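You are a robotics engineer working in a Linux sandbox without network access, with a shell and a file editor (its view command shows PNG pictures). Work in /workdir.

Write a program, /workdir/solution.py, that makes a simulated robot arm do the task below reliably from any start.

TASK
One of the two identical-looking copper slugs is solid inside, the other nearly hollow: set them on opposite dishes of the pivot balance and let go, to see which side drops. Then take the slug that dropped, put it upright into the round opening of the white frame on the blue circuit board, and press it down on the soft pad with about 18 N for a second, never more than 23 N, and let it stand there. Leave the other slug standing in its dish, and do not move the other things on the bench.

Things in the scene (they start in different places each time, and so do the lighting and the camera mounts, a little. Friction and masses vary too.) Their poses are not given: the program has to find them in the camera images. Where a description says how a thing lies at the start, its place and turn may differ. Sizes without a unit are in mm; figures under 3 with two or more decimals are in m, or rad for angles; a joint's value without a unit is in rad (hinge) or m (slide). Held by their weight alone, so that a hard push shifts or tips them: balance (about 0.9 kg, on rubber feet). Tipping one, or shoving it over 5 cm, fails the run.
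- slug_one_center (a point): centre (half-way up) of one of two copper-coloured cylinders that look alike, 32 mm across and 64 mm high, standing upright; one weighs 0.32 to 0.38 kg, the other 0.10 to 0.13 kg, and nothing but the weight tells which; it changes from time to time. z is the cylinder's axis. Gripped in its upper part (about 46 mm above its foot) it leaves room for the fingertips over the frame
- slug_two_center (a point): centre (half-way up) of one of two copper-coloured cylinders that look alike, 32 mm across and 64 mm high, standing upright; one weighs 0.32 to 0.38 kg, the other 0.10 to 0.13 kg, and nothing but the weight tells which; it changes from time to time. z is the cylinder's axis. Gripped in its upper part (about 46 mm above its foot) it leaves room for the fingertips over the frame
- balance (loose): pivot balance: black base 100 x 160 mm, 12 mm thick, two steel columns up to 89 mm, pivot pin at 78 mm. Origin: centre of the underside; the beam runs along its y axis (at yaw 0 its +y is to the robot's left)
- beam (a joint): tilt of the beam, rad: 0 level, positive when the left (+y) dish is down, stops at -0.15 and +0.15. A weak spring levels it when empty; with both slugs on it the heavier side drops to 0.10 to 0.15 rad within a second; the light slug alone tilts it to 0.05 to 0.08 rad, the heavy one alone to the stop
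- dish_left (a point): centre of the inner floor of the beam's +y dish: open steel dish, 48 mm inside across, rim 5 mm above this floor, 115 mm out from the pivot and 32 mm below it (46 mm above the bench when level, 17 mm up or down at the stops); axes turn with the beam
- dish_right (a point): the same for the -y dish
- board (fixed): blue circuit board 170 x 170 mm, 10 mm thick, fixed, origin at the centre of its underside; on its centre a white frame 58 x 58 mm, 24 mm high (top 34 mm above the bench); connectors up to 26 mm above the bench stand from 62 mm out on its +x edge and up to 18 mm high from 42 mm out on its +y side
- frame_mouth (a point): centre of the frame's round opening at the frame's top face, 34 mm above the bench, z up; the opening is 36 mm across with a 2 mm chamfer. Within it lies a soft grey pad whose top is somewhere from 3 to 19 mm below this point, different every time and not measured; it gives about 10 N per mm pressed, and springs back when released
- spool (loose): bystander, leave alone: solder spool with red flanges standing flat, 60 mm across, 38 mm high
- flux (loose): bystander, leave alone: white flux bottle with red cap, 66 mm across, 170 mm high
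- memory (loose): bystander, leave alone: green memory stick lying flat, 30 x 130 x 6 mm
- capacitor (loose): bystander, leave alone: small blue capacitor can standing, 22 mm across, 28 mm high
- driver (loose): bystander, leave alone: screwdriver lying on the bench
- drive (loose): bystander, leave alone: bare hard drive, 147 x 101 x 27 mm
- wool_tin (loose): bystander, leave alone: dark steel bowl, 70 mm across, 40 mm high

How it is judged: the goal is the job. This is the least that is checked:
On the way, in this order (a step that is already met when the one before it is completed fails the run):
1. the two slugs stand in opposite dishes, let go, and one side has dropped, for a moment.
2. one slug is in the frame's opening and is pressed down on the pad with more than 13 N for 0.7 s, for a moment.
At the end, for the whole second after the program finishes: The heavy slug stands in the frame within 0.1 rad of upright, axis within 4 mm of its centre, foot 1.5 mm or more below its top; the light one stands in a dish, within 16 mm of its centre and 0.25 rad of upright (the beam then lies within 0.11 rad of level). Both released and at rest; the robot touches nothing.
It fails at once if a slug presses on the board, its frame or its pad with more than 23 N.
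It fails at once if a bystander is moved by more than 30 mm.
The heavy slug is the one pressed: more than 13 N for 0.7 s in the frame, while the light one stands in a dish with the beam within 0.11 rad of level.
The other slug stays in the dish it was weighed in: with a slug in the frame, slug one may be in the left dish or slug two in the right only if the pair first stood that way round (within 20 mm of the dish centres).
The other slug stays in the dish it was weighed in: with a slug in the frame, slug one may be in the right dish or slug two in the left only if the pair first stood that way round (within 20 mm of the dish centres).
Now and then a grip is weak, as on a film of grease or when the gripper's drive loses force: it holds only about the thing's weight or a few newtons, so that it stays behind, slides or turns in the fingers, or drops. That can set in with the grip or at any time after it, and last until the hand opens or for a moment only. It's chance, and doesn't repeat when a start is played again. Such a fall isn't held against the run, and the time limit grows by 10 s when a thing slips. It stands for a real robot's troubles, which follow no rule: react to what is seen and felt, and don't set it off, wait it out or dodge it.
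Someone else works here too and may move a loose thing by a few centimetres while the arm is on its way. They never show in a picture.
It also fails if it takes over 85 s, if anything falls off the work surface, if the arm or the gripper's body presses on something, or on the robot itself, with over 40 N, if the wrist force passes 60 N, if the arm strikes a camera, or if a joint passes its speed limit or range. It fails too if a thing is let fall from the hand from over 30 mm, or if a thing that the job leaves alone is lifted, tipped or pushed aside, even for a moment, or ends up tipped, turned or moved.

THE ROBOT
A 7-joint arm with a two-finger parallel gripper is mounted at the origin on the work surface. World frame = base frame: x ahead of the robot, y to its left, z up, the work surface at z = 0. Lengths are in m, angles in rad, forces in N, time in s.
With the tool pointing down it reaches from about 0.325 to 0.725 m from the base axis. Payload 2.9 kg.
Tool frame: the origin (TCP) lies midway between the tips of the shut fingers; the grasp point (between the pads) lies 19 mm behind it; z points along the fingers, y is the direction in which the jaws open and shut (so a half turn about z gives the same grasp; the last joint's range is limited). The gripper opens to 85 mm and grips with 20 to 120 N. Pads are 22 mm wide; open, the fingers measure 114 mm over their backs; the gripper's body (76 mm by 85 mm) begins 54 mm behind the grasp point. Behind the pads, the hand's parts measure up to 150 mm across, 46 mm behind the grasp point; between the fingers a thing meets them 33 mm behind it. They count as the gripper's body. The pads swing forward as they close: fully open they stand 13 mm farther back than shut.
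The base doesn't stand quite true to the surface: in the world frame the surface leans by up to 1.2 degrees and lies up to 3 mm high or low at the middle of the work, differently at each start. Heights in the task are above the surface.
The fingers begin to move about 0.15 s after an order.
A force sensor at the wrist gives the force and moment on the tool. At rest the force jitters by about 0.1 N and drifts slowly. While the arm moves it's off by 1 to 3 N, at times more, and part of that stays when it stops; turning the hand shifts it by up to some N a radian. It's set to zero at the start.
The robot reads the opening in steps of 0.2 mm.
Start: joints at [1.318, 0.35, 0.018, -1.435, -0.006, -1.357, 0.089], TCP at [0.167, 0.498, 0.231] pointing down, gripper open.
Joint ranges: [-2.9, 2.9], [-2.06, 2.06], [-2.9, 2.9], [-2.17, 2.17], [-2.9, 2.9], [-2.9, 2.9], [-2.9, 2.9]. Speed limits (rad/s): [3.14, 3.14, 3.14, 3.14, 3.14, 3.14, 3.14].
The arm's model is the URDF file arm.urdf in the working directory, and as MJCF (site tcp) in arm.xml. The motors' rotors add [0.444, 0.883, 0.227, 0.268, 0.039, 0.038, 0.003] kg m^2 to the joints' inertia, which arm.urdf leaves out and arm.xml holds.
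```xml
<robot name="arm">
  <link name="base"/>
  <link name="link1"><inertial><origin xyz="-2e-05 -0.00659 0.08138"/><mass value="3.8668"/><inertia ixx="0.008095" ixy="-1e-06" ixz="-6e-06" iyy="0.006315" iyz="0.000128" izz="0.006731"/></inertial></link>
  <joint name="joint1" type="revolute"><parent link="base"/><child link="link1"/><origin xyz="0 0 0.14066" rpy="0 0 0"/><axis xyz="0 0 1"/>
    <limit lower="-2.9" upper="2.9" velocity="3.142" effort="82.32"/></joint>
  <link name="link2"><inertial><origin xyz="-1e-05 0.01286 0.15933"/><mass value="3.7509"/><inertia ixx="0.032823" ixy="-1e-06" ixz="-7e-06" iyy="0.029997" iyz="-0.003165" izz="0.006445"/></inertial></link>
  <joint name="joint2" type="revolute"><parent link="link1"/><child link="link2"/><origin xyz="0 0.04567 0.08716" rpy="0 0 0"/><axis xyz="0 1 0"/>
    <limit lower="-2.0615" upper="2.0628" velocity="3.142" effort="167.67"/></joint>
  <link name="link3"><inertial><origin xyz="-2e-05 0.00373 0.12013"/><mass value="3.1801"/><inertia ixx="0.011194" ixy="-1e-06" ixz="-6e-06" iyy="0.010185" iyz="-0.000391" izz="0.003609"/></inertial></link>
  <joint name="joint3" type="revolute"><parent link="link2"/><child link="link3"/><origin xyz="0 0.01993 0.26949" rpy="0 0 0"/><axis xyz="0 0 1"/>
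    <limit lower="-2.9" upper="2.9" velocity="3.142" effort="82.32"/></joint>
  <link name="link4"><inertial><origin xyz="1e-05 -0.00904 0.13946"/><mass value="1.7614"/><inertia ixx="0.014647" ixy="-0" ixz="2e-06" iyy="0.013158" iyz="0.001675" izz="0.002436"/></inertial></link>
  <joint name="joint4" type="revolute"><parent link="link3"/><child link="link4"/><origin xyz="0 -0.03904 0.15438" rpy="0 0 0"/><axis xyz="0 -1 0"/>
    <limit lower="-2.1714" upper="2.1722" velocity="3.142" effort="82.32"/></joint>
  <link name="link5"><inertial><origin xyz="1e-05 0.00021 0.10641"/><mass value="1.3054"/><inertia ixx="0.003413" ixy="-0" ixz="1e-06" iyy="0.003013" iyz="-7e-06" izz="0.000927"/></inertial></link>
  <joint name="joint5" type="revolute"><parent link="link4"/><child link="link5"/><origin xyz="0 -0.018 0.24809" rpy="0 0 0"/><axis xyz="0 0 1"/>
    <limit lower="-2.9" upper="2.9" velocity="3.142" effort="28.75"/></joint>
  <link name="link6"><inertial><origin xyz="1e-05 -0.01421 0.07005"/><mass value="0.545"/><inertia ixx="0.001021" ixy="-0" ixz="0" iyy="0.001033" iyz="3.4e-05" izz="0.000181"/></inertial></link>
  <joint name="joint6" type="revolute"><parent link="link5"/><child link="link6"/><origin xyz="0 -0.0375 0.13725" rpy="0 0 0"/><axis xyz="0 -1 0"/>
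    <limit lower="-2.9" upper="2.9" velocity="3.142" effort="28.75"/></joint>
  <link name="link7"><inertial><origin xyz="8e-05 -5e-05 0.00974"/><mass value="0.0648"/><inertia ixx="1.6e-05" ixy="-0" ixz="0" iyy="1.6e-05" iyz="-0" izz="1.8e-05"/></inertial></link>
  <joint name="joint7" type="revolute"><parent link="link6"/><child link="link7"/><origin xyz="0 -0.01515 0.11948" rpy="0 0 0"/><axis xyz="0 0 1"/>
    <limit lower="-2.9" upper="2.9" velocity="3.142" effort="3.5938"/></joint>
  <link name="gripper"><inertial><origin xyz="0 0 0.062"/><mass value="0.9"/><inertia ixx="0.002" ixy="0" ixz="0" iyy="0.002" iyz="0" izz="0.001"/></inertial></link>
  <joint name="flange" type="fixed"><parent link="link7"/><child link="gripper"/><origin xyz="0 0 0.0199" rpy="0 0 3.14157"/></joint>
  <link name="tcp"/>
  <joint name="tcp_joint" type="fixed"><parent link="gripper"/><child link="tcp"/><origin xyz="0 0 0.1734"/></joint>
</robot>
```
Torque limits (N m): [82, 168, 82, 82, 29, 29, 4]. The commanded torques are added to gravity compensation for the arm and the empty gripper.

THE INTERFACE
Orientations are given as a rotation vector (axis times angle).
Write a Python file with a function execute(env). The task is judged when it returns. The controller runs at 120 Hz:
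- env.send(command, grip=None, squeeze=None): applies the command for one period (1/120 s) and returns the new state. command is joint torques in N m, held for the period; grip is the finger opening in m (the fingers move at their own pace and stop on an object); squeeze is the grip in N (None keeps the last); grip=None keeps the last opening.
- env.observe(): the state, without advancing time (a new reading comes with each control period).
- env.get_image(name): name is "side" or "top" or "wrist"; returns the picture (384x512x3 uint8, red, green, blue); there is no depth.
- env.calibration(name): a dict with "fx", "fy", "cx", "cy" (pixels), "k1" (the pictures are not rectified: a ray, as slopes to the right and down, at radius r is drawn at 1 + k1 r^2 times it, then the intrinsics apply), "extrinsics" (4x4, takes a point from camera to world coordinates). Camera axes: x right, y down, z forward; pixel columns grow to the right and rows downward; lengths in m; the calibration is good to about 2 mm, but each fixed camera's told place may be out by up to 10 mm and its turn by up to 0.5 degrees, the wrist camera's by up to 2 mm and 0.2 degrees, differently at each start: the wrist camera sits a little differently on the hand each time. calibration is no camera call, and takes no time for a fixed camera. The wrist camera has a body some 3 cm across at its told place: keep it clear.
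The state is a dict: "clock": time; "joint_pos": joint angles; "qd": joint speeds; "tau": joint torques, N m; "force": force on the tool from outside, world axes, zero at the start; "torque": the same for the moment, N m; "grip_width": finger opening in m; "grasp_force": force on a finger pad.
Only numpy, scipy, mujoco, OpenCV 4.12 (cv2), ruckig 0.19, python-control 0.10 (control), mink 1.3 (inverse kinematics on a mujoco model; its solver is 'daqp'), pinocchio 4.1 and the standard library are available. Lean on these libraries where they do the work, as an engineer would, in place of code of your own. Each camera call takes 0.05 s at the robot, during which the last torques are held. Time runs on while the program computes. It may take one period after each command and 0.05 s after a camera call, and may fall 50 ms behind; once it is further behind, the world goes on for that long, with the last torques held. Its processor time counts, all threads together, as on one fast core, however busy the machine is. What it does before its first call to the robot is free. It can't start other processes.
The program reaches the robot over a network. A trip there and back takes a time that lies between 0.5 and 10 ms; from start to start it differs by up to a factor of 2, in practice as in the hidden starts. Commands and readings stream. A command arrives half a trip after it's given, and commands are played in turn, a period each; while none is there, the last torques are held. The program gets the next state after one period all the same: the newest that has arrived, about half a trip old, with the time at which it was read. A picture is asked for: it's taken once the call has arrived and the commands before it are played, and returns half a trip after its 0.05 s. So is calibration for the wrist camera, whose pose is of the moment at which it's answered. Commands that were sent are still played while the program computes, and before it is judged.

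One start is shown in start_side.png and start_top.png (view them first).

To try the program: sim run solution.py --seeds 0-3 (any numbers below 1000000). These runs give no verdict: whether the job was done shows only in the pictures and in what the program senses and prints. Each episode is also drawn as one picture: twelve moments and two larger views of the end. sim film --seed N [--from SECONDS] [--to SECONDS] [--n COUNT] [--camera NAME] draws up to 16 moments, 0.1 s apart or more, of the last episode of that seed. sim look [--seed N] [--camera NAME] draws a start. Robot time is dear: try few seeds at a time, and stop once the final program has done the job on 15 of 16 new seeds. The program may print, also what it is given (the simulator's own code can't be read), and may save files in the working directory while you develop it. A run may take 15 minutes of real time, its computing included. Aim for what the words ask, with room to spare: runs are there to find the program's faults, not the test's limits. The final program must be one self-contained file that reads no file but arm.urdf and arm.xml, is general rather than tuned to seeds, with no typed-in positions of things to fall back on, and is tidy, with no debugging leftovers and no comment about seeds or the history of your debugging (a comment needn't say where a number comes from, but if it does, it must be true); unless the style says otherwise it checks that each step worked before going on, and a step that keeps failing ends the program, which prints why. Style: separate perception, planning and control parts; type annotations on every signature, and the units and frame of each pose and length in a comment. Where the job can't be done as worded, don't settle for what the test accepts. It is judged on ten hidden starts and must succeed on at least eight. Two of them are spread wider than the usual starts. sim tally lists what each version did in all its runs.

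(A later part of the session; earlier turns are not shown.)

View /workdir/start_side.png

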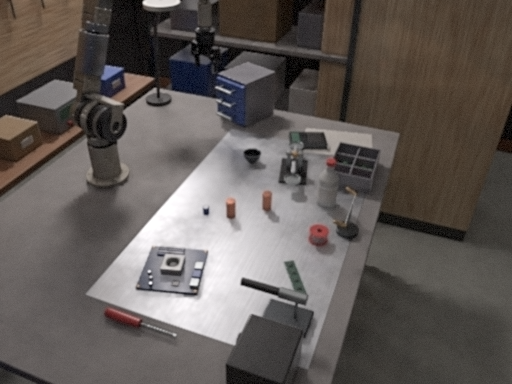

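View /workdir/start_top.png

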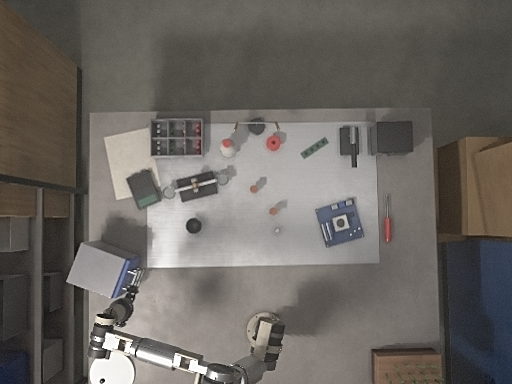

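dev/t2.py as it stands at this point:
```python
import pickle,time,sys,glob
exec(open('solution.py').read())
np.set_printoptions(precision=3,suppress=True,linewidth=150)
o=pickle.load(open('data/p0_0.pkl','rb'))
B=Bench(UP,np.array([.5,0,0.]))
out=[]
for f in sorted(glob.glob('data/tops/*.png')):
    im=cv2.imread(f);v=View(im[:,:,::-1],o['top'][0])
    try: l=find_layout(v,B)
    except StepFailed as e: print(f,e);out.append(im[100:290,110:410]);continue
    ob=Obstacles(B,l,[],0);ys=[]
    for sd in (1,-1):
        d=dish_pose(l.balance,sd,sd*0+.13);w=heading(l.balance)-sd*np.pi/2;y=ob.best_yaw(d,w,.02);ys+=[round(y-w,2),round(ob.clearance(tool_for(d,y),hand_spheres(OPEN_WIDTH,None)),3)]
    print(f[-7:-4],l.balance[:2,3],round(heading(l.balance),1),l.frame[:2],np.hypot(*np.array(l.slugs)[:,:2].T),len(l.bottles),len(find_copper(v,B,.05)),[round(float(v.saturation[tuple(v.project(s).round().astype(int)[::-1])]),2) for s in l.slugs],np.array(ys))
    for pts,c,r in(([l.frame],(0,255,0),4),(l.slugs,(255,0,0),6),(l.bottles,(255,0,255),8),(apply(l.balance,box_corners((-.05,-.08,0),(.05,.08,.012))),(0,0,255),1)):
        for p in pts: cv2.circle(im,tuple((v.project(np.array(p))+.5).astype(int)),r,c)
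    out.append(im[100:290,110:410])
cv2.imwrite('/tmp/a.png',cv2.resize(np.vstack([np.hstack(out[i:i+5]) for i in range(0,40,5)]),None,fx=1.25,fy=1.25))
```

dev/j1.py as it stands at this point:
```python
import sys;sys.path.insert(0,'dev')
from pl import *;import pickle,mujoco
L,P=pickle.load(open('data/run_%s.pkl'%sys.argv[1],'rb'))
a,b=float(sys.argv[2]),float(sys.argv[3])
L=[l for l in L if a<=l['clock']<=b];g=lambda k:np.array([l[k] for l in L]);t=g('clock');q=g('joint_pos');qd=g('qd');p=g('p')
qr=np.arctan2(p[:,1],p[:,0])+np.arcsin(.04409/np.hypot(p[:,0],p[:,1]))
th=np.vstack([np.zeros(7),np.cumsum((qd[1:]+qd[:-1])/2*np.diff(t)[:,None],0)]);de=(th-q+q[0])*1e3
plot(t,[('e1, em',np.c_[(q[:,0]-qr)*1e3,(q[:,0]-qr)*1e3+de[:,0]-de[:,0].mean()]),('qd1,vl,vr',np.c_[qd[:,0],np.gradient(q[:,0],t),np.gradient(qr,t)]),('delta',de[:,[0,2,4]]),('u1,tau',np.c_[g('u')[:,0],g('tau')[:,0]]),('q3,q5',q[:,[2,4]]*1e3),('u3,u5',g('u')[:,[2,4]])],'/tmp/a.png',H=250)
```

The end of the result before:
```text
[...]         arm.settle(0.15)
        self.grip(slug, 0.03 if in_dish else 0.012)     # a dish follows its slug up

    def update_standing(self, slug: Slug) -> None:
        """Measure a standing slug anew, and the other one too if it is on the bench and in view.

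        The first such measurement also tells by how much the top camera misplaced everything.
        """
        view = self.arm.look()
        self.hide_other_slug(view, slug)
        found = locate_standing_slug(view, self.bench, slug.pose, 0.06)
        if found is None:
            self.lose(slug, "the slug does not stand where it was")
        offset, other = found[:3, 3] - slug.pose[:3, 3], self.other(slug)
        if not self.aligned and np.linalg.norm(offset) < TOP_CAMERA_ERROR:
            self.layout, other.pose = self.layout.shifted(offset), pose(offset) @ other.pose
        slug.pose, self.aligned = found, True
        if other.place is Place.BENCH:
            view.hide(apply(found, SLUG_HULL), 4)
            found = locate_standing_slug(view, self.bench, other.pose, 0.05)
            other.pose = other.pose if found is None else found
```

```bash
cd /workdir && sed -n '/^# TASK/,$p' solution.py | sed -n '330,600p'; sed -n '/^def fit_block/,/^def search_balance/p' solution.py
```

```text

    def hide_other_slug(self, view: View, slug: Slug) -> None:
        """Blank out the slug that is not `slug`, if it is known to be in the dish or frame."""
        if self.other(slug).place in (Place.DISH, Place.FRAME):
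            view.hide(apply(self.other(slug).pose, SLUG_HULL), 8)

    def grip(self, slug: Slug, lift: float) -> None:
        """Close on a standing slug, and see that it follows a `lift` (m) without slipping."""
        arm, start = self.arm, self.arm.target
        empty = arm.force(18)[2]
        before = self.seen_in_hand(USUAL_HOLD) if self.close_fingers() else None
        if before is not None:
            arm.move([backed_off(start, lift)], SLOW)
            arm.settle(0.25)
            weight, after = empty - arm.force(24)[2], self.seen_in_hand(before)
            if after is not None and slip_between(before, after) < 0.003 and self.grip_is_firm():
                self.report(f"took a slug {slug.place.value}; it feels like {weight:.1f} N")
                if self.heavy is None:
                    slug.weight = HEAVY if weight > (LIGHT + HEAVY) / 2 else LIGHT
                slug.place, self.held, arm.servo.payload = Place.HAND, after, slug.weight
                return
            if not self.fingers_empty():
                arm.move([start], SLOW / 2, lambda: arm.force()[2] - empty > 1.5)
        arm.set_fingers(OPEN_WIDTH)
        arm.move([backed_off(start, HOVER)], STEADY)
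        raise StepFailed("the grip did not hold")

    def close_fingers(self) -> bool:
        """Close the fingers; whether they stopped firmly on something as thick as a slug."""
        return abs(self.arm.set_fingers(0.0) - 2 * SLUG_RADIUS) < 0.004 and self.grip_is_firm()

    def grip_is_firm(self) -> bool:
        """Whether the pads press with a fair share of the ordered squeeze."""
        return not self.fingers_empty() and self.arm.state["grasp_force"] > 0.4 * self.arm.squeeze

    def seen_in_hand(self, held: Pose) -> Pose | None:
        """The gripped slug's pose in the tool frame, where it is expected at `held`."""
        return locate_held_slug(self.arm.look(hide_hand=False), self.arm.tool(), held)

    # ---- a slug that has gone astray ----

    def find(self, slug: Slug) -> None:
        """Seek a lost slug, and stand it up if it has fallen over."""
        self.arm.opening = OPEN_WIDTH
        spot, last = self.seek_copper(slug), None
        for _ in range(5):
            bearing = np.arctan2(spot[1], spot[0])
            yaw = bearing if np.hypot(*spot[:2]) > 0.46 else bearing + np.pi / 2
            eye = self.bench.upright(spot, 0.16, yaw) @ POINT_DOWN
            if last is None or gap(spot, apply(self.arm.target, CAMERA_SEAT)) > 0.02:
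                self.travel(eye @ pose(-CAMERA_SEAT * (1, 1, 0)))
            else:
                self.arm.settle(0.25)
            view = self.arm.look()
            self.hide_other_slug(view, slug)
            slug.pose, place = self.make_out(view, slug, spot)
            spot = apply(slug.pose, SLUG_TOP / 2)
            if last is not None and gap(spot, last) < 0.003:
                break
            last = spot
        else:
            raise StepFailed("the slug does not come to rest")
        if slug.pose[2, 2] < 0.5:
            self.report("the slug lies on its side")
            self.stand_up(slug)
        else:
            slug.place = place
            self.report(f"the slug stands {place.value}")

    def seek_copper(self, slug: Slug) -> Array:
        """World point (m) of a stray slug: from the wrist, else from above with the arm aside."""
        last, other = slug.pose[:3, 3], self.other(slug)
        radius, bearing = np.clip(np.hypot(*last[:2]), 0.42, 0.62), np.arctan2(last[1], last[0])
        aside = [side for side in (bearing - 0.7, bearing + 0.7) if abs(side) < 1.1]
        for camera, direction in [("wrist", bearing)] + [("top", side) for side in aside]:
            self.travel(to_pose(np.array([radius, direction, 0.26, 0, 0, direction])))
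            for name in dict.fromkeys((camera, "top")):
                view = self.arm.look(name)
                self.hide_other_slug(view, slug)
                spots = [spot for spot in find_copper(view, self.bench, 2 * SLUG_RADIUS)
                         if other.place is not Place.BENCH or gap(spot, other.pose[:3, 3]) > 0.03]
                if spots:
                    return min(spots, key=lambda spot: gap(spot, last))
        raise StepFailed("the slug is nowhere to be seen")

    def make_out(self, view: View, slug: Slug, spot: Array) -> tuple[Pose, Place]:
        """Pose and place of the slug that a view from overhead shows near `spot` (m, world)."""
        load = self.dip(slug.side) + slug.weight * DIP_PER_NEWTON
        dish = dish_pose(self.layout.balance, slug.side, min(load, BEAM_STOP))
        pad = self.bench.upright(self.layout.frame, FRAME_TOP - np.mean(PAD_DEPTHS))
        for seat, tolerance, place in ((dish, DISH_PLAY, Place.DISH),
                                       (pad, FRAME_PLAY, Place.FRAME)):
            found = locate_standing_slug(view, self.bench, seat, 0.02, 0.005)
            if found is not None and gap(found[:3, 3], spot) < 0.06:
                inside = gap(found[:3, 3], seat[:3, 3]) < tolerance
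                return found, place if inside else Place.BENCH
        lying = locate_lying_slug(view, self.bench, spot)
        upright = locate_standing_slug(view, self.bench, self.bench.upright(spot, 0.0), 0.05, 0.003)
        choices = [(found, place) for found, place in ((lying, Place.LOST), (upright, Place.BENCH))
                   if found is not None]
        if not choices:
            raise StepFailed("the stray slug was not made out")
        return max(choices, key=lambda choice: slug_match(view, choice[0]))

    def stand_up(self, slug: Slug) -> None:
        """Take a lying slug with the hand leaning over one end, and set it on its other end."""
        arm, centre = self.arm, apply(slug.pose, SLUG_TOP / 2)
        spots = list(self.layout.slugs)
        if self.bench.height_of(centre) < SLUG_RADIUS + 0.001:
            spots.append(centre)
        plan = plan_righting(slug.pose, spots, self.obstacles(slug), arm.state["joint_pos"], STEADY)
        grip, leave = (place @ np.linalg.inv(plan.held) for place in (plan.lying, plan.standing))
        self.travel(raised(grip, HOVER), STEADY)
        tare = arm.force(12)[2]
        arm.move([raised(grip, 0.015)], BRISK, lambda: arm.force()[2] - tare > 6.0)
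        if arm.move([grip], SLOW / 2, lambda: arm.force()[2] - tare > 4.0):
            arm.move([raised(arm.target, 0.002)], SLOW)
        arm.settle()
        held = np.linalg.inv(arm.tool()) @ plan.lying
        held[1, 3] = 0.0
        if not self.close_fingers():
            arm.set_fingers(OPEN_WIDTH)
            arm.move([raised(grip, HOVER)], STEADY)
            raise StepFailed("the fingers got no hold on the lying slug")
        slug.place, self.held, arm.servo.payload = Place.HAND, held, slug.weight
        try:
            leave = plan.standing @ np.linalg.inv(held)
            self.travel(raised(leave, 0.025), STEADY)
            arm.settle(0.15)
            tare = arm.force(18)[2]
            self.move([raised(leave, -0.015)], SLOW / 2, lambda: arm.force()[2] - tare > HEAVY + 1)
        finally:
            if slug.place is Place.HAND:
                self.let_go(slug, Place.BENCH)
        slug.pose = self.bench.upright(slug.pose[:3, 3], 0.0)

    # ---- the frame ----

    def frame_yaw(self) -> float:
        """Hand yaw (rad) at the frame: the jaws lie across the arm if there is room."""
        mouth = self.bench.upright(self.layout.frame, FRAME_TOP)
        return self.obstacles(self.heavy).best_yaw(mouth, 0.0, 0.004)

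    def seat(self, slug: Slug) -> None:
        """Bring the heavy slug into the frame, press it and leave it standing."""
        arm = self.arm
        if slug.place is Place.LOST:
            return self.find(slug)
        if slug.place is not Place.HAND:
            self.take(slug, self.dish_yaw(slug.side) if slug.place is Place.DISH else 0.0)
        yaw = self.frame_yaw()
        for _ in range(3):
            before = self.layout.frame
            self.travel(self.camera_over(before, FRAME_TOP + 0.035 + self.held[2, 3], yaw))
            mouth = locate_frame(self.look_with_slug(slug), self.bench, before)
            self.layout.frame = mouth[:3, 3]
            if gap(before, self.layout.frame) < 0.014:
                break
        tare = arm.force(12)[2]
        if self.move([tool_for(mouth @ pose((0, 0, z)), yaw, self.held) for z in (0.025, 0.008)],
                     BRISK, lambda: arm.force()[2] - tare > 5.0):
            raise StepFailed("the slug touched something above the frame")
        self.look_with_slug(slug)
        self.move([tool_for(mouth @ pose((0, 0, 0.005)), yaw, self.held)], SLOW)
        arm.settle(0.25, 1.5)
        self.pressed = self.press(mouth[2, 3] + 0.001, slug.weight, 0.0)
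        self.let_go(slug, Place.FRAME)
        self.confirm_in_frame(slug, yaw)

    def press(self, lowest: float, weight: float, standing_load: float) -> bool:
        """Feel down to the pad, press it for a second and ease off; False if that broke off.

        The TCP stays above world z `lowest` (m). `weight` is the slug's and `standing_load` what
        the pad bears before the hand touches, both in N.
        """
        arm, tare = self.arm, self.arm.force(24)
        touch, most, loads = None, 0.0, []      # m, world z of the TCP at first contact; N; N

        def load() -> float:
            return float(arm.force(4)[2] - tare[2] + standing_load)

        for _ in range(round(8.0 / PERIOD)):
            height = arm.tool()[2, 3]
            if load() < standing_load + 1.0:
                touch = None
            elif touch is None and load() > standing_load + 2.0:
                touch = height
            sliding = touch is not None and touch - height > 0.003 + load() / 7000
            if load() > PRESS_FORCE - 0.6 or sliding or height < lowest:
                break
            most = max(most, load())
            if load() < most - 3.0:             # something gave way: don't lunge after it
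                arm.yield_to_contact()
                most = load()
            down = 0.012 if touch is None else np.clip(5e-4 * (PRESS_FORCE - load()), 0.0015, 0.005)
            sideways = (arm.force()[:2] - tare[:2]) * (touch is not None)
            give = 0.002 * (sideways - np.clip(sideways, -1.5, 1.5))    # m/s, follows the chamfer
            arm.step(pose(PERIOD * np.append(give, -down)) @ arm.target)
        while len(loads) * PERIOD < PRESS_TIME and abs(load() - PRESS_FORCE) < 3.0:
            loads.append(load())
            arm.rest(0.75 * (PRESS_FORCE - weight))
        arm.yield_to_contact()
        arm.move([raised(arm.target, 0.004)], 0.006, lambda: load() < weight + 1.0)
        if len(loads) * PERIOD < PRESS_TIME:
            self.report("the press broke off")
            return False
        self.report(f"pressed with {min(loads):.1f} to {max(loads):.1f} N for {PRESS_TIME} s")
        return True

    def press_with_fingertips(self, slug: Slug) -> None:
        """Press the slug that stands in the frame from above, with the fingers shut."""
        arm, yaw = self.arm, self.frame_yaw()
        top = tool_for(slug.pose, yaw, pose(SLUG_TOP) @ POINT_DOWN)
        self.travel(backed_off(top, 0.03))
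        arm.set_fingers(0.0)
        arm.move([backed_off(top, 0.012)], SLOW)
        arm.settle(0.25, 1.0)
        self.pressed = self.press(top[2, 3] - 0.015, slug.weight, slug.weight)
        arm.move([backed_off(top, 0.03)], BRISK)
        self.confirm_in_frame(slug, yaw)
        if not self.pressed:
            raise StepFailed("the force was not held")

    def confirm_in_frame(self, slug: Slug, yaw: float) -> None:
        """See from overhead, with the hand at `yaw` (rad), that the slug stands in the opening."""
        self.travel(self.camera_over(self.layout.frame, FRAME_TOP + 0.095, yaw))
        view = self.arm.look()
        mouth = locate_frame(view, self.bench, self.layout.frame)
        seat = mouth @ pose((0, 0, -np.mean(PAD_DEPTHS)))
        found = locate_standing_slug(view, self.bench, seat, 0.02, 0.008)
        if found is None or gap(found[:3, 3], seat[:3, 3]) > FRAME_PLAY:
            self.pressed = False
            self.lose(slug, "the slug does not stand in the frame")
        slug.pose = found
        self.report("the slug stands in the frame, "
                    f"{1e3 * gap(found[:3, 3], seat[:3, 3]):.1f} mm off centre")


def slip_between(before: Pose, after: Pose) -> float:
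    """How far (m) a slug's foot has moved between two of its poses in the tool frame."""
    return float(np.linalg.norm(after[:3, 3] - before[:3, 3]))


def side_name(side: int) -> str:
    """The name of the dish on side +1 or -1."""
    return "left" if side > 0 else "right"


def execute(env: Any) -> None:
    """Do the job; if a step keeps failing, stop and say why."""
    cv2.setNumThreads(1)
    arm = Arm(env)
    try:
        Job(arm).run()
    except StepFailed as reason:
        print(f"Gave up: {reason}")
    arm.rest()
def fit_block(view: View, field: Array, least_step: float, guess: Pose, size: Sequence[float],
              top: float, height_spread: float, reaches: Sequence[float]) -> tuple[Pose, float]:
    """Refine the pose of a block whose top face is `top` (m) above its origin.

    `height_spread` (m) is the doubt about the guess's height. Also returns the edge support.
    """
    corners = box_corners((-size[0] / 2, -size[1] / 2, top - size[2]),
                          (size[0] / 2, size[1] / 2, top))

    def moved(change: Array) -> Pose:
        return guess @ pose(change[:3], (0, 0, change[3]))

    change, support = fit_outline(view, field, least_step, lambda c: apply(moved(c), corners),
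                                  (0.01, 0.01, height_spread, 0.1), reaches)
    return moved(change), support


def search_balance(plan: PlanView, bench: Bench, allowed: Array, yaws: Array) -> Pose:
```

```bash
cd /workdir && md5sum solution.py && sim run solution.py --seeds 2000-2003
```

```text
e9beeffe49cb97fadfa09867de224312  solution.py
seed 2000: ran (2.75 s, 0.9 s of it while the program computed)
  peaks (forces smoothed over 0.04 s; joint_speed as a share of its limit): {'wrist_N': 1.39, 'joint_speed': 0.02}
  printed:
      0.3 s  could not survey the bench: two slugs were not found in the top picture
      0.9 s  could not survey the bench: two slugs were not found in the top picture
      1.1 s  could not survey the bench: two slugs were not found in the top picture
      1.3 s  could not survey the bench: two slugs were not found in the top picture
    Gave up: failed 4 times to survey the bench: two slugs were not found in the top picture
seed 2001: ran (49.46 s, 0.67 s of it while the program computed)
  peaks (forces smoothed over 0.04 s; joint_speed as a share of its limit): {'wrist_N': 15.12, 'joint_speed': 0.73}
  printed:
      8.4 s  took a slug on the bench; it feels like 3.8 N
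     16.2 s  a slug stands in the left dish, 0 mm off centre
     21.8 s  took a slug on the bench; it feels like 1.3 N
     28.1 s  a slug stands in the right dish, 2 mm off centre
     30.1 s  the left side has dropped, by 0.15 rad
     35.2 s  took a slug in its dish; it feels like 3.8 N
     44.0 s  pressed with 17.4 to 18.4 N for 1.1 s
     46.3 s  the slug stands in the frame, 0.7 mm off centre
     48.1 s  a slug stands in the right dish, 2 mm off centre
     48.1 s  done
seed 2002: ran (55.42 s, 0.65 s of it while the program computed)
  peaks (forces smoothed over 0.04 s; joint_speed as a share of its limit): {'wrist_N': 15.0, 'joint_speed': 0.73}
  printed:
      9.3 s  could not load the left dish: the grip did not hold
     11.8 s  took a slug on the bench; it feels like 3.8 N
     20.4 s  a slug stands in the right dish, 0 mm off centre
     25.6 s  took a slug on the bench; it feels like 1.0 N
     32.8 s  a slug stands in the left dish, 0 mm off centre
     34.9 s  the right side has dropped, by 0.11 rad
     39.7 s  took a slug in its dish; it feels like 3.8 N
     49.5 s  pressed with 17.2 to 17.7 N for 1.1 s
     51.7 s  the slug stands in the frame, 0.8 mm off centre
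     54.0 s  a slug stands in the left dish, 2 mm off centre
     54.0 s  done
seed 2003: ran (50.69 s, 0.72 s of it while the program computed)
  peaks (forces smoothed over 0.04 s; joint_speed as a share of its limit): {'wrist_N': 15.27, 'joint_speed': 0.68}
  printed:
      8.2 s  took a slug on the bench; it feels like 3.1 N
     15.6 s  a slug stands in the left dish, 1 mm off centre
     21.3 s  took a slug on the bench; it feels like 1.1 N
     28.5 s  a slug stands in the right dish, 5 mm off centre
     30.5 s  the left side has dropped, by 0.15 rad
     35.7 s  took a slug in its dish; it feels like 3.6 N
     45.1 s  pressed with 17.3 to 17.9 N for 1.1 s
     47.0 s  the slug stands in the frame, 0.3 mm off centre
     49.3 s  a slug stands in the right dish, 5 mm off centre
     49.3 s  done
seed 2000 drawn, picture: /workdir/pics/film_25_2000.png
seed 2001 drawn, picture: /workdir/pics/film_25_2001.png
seed 2002 drawn, picture: /workdir/pics/film_25_2002.png
seed 2003 drawn, picture: /workdir/pics/film_25_2003.png
4 run
```

```bash
cd /workdir && sim look --seed 2000 --camera top; sim look --seed 2000 --camera side; ls -t pics | head -3
```

View /workdir/pics/film_25_2000.png

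```text
picture: /workdir/pics/look_51.png
picture: /workdir/pics/look_52.png
look_52.png
look_51.png
film_25_2003.png
```

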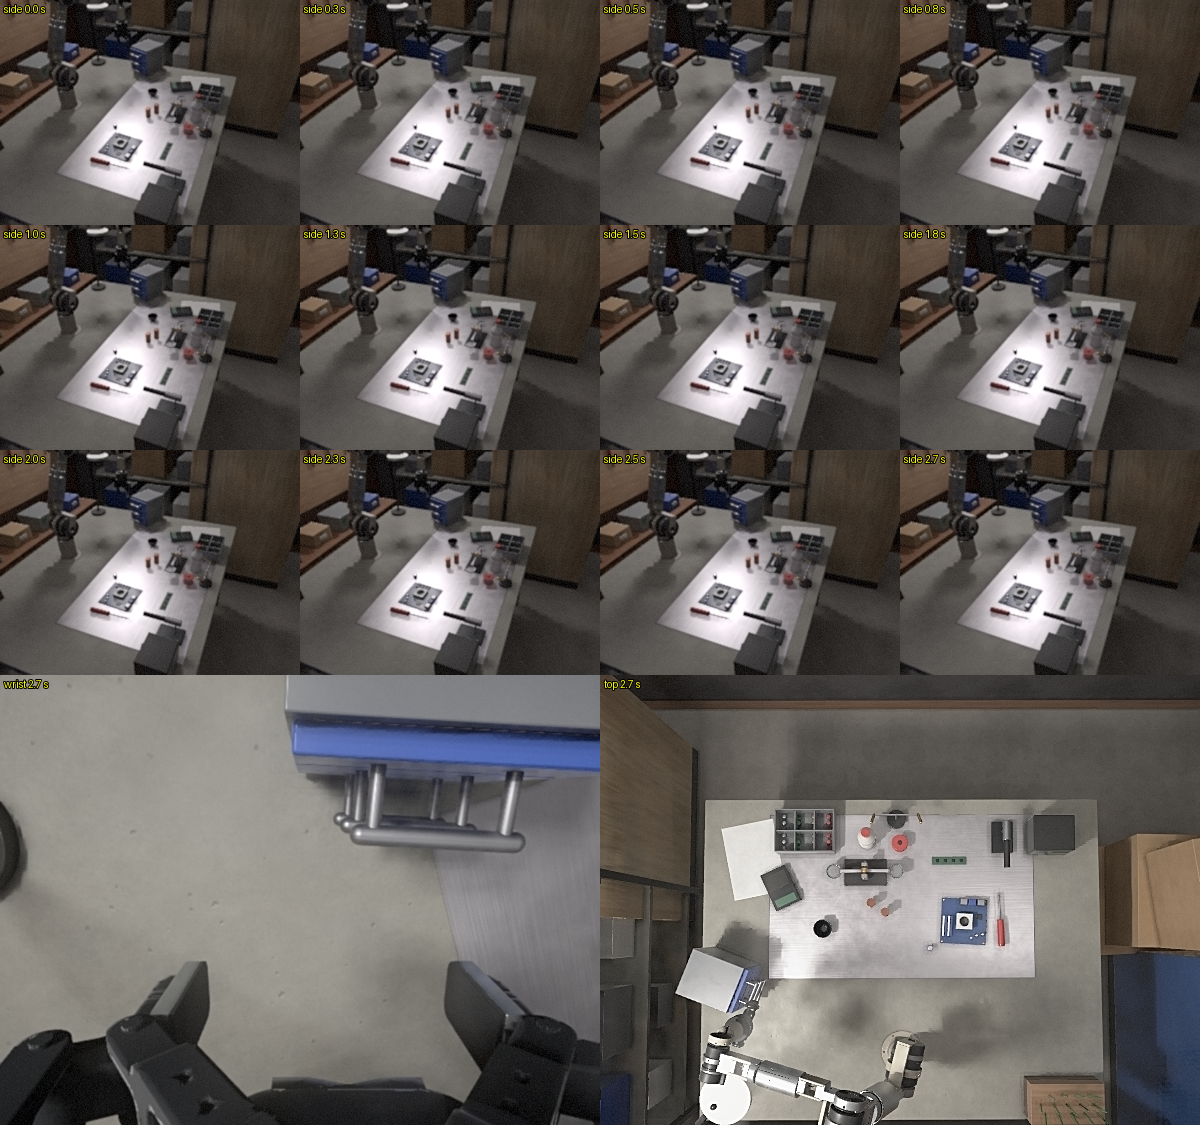

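```bash
cd /workdir && cp pics/look_51.png data/tops/2000.png && cat > dev/t15.py <<'E'
import pickle,glob
exec(open('solution.py').read())
np.set_printoptions(precision=2,suppress=True,linewidth=220)
o=pickle.load(open('data/p0_0.pkl','rb'));B=Bench(UP,np.array([.5,0,0.]))
im=cv2.imread('data/tops/2000.png');print(im.shape);v=View(im[:,:,::-1],o['top'][0])
print(find_copper(v,B,.048))
for x,y in((231,194),(243,202)):
    print(im[y,x,::-1]);print(v.saturation[y-5:y+6,x-5:x+6]);print(v.hue[y-3:y+4,x-3:x+4])
c=im[130:230,180:300];m=np.repeat(v.copper[130:230,180:300,None]*255,3,2)
cv2.imwrite('/tmp/a.png',cv2.resize(np.hstack([c,m]),None,fx=6,fy=6,interpolation=cv2.INTER_NEAREST))
E
python dev/t15.py
```

View /tmp/a.png

```text
(384, 512, 3)
[array([0.55, 0.14, 0.05])]
[135 104  94]
[[-0.06 -0.06 -0.06 -0.06 -0.05 -0.05 -0.05 -0.04 -0.05 -0.05 -0.05]
 [-0.06 -0.06 -0.05 -0.05 -0.04 -0.03 -0.02 -0.02 -0.03 -0.03 -0.03]
 [-0.06 -0.06 -0.04 -0.04 -0.02 -0.01  0.02  0.02  0.01 -0.   -0.01]
 [-0.06 -0.05 -0.04 -0.02  0.01  0.06  0.11  0.13  0.1   0.07  0.03]
 [-0.06 -0.05 -0.03 -0.    0.06  0.17  0.23  0.25  0.24  0.19  0.11]
 [-0.05 -0.04 -0.02  0.02  0.13  0.24  0.31  0.31  0.3   0.24  0.19]
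 [-0.05 -0.04 -0.02  0.03  0.17  0.29  0.33  0.35  0.34  0.27  0.19]
 [-0.05 -0.04 -0.02  0.03  0.16  0.27  0.33  0.34  0.31  0.27  0.2 ]
 [-0.05 -0.04 -0.02  0.01  0.1   0.23  0.28  0.3   0.27  0.24  0.2 ]
 [-0.05 -0.05 -0.03 -0.01  0.04  0.12  0.21  0.23  0.24  0.18  0.17]
 [-0.06 -0.05 -0.04 -0.02 -0.    0.03  0.08  0.12  0.12  0.09  0.05]]
[[-10.24  -9.31  -8.22  -6.72  -1.36  -1.    -1.5 ]
 [ -9.62  -8.05  -2.01  -0.35  -0.1   -0.06  -0.1 ]
 [ -9.21  -5.22  -0.33   0.02   0.1    0.12   0.11]
 [ -8.63  -1.02  -0.06   0.12   0.16   0.17   0.16]
 [ -8.38  -0.63   0.01   0.15   0.18   0.19   0.18]
 [ -8.38  -0.7   -0.     0.14   0.18   0.18   0.17]
 [ -8.72  -1.47  -0.13   0.09   0.15   0.17   0.16]]
[140 113 105]
[[ 0.01 -0.03 -0.04 -0.05 -0.05 -0.05 -0.05 -0.05 -0.05 -0.05 -0.05]
 [-0.01 -0.03 -0.04 -0.04 -0.04 -0.04 -0.03 -0.03 -0.03 -0.04 -0.04]
 [-0.02 -0.04 -0.04 -0.04 -0.02 -0.01 -0.    0.01  0.01 -0.01 -0.02]
 [-0.03 -0.04 -0.04 -0.03  0.    0.03  0.06  0.08  0.07  0.05  0.03]
 [-0.04 -0.03 -0.03 -0.    0.04  0.12  0.18  0.2   0.18  0.15  0.11]
 [-0.04 -0.04 -0.02  0.01  0.09  0.18  0.24  0.26  0.24  0.21  0.16]
 [-0.05 -0.04 -0.01  0.02  0.12  0.22  0.26  0.28  0.27  0.24  0.17]
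 [-0.04 -0.04 -0.01  0.03  0.12  0.22  0.26  0.28  0.28  0.23  0.17]
 [-0.05 -0.04 -0.02  0.01  0.09  0.12  0.22  0.26  0.25  0.21  0.15]
 [-0.05 -0.04 -0.03 -0.    0.05  0.07  0.17  0.2   0.19  0.17  0.11]
 [-0.05 -0.05 -0.04 -0.02  0.01  0.04  0.08  0.1   0.11  0.08  0.03]]
[[-9.58 -9.13 -8.5  -7.81 -7.08 -3.09 -3.72]
 [-9.43 -8.49 -5.78 -0.79 -0.33 -0.23 -0.24]
 [-9.01 -7.37 -0.65 -0.12  0.02  0.05  0.04]
 [-8.48 -1.61 -0.21  0.04  0.12  0.13  0.12]
 [-8.31 -0.89 -0.11  0.08  0.13  0.15  0.14]
 [-8.27 -0.9  -0.13  0.07  0.12  0.15  0.14]
 [-8.54 -1.51 -0.29 -0.    0.08  0.12  0.12]]
```

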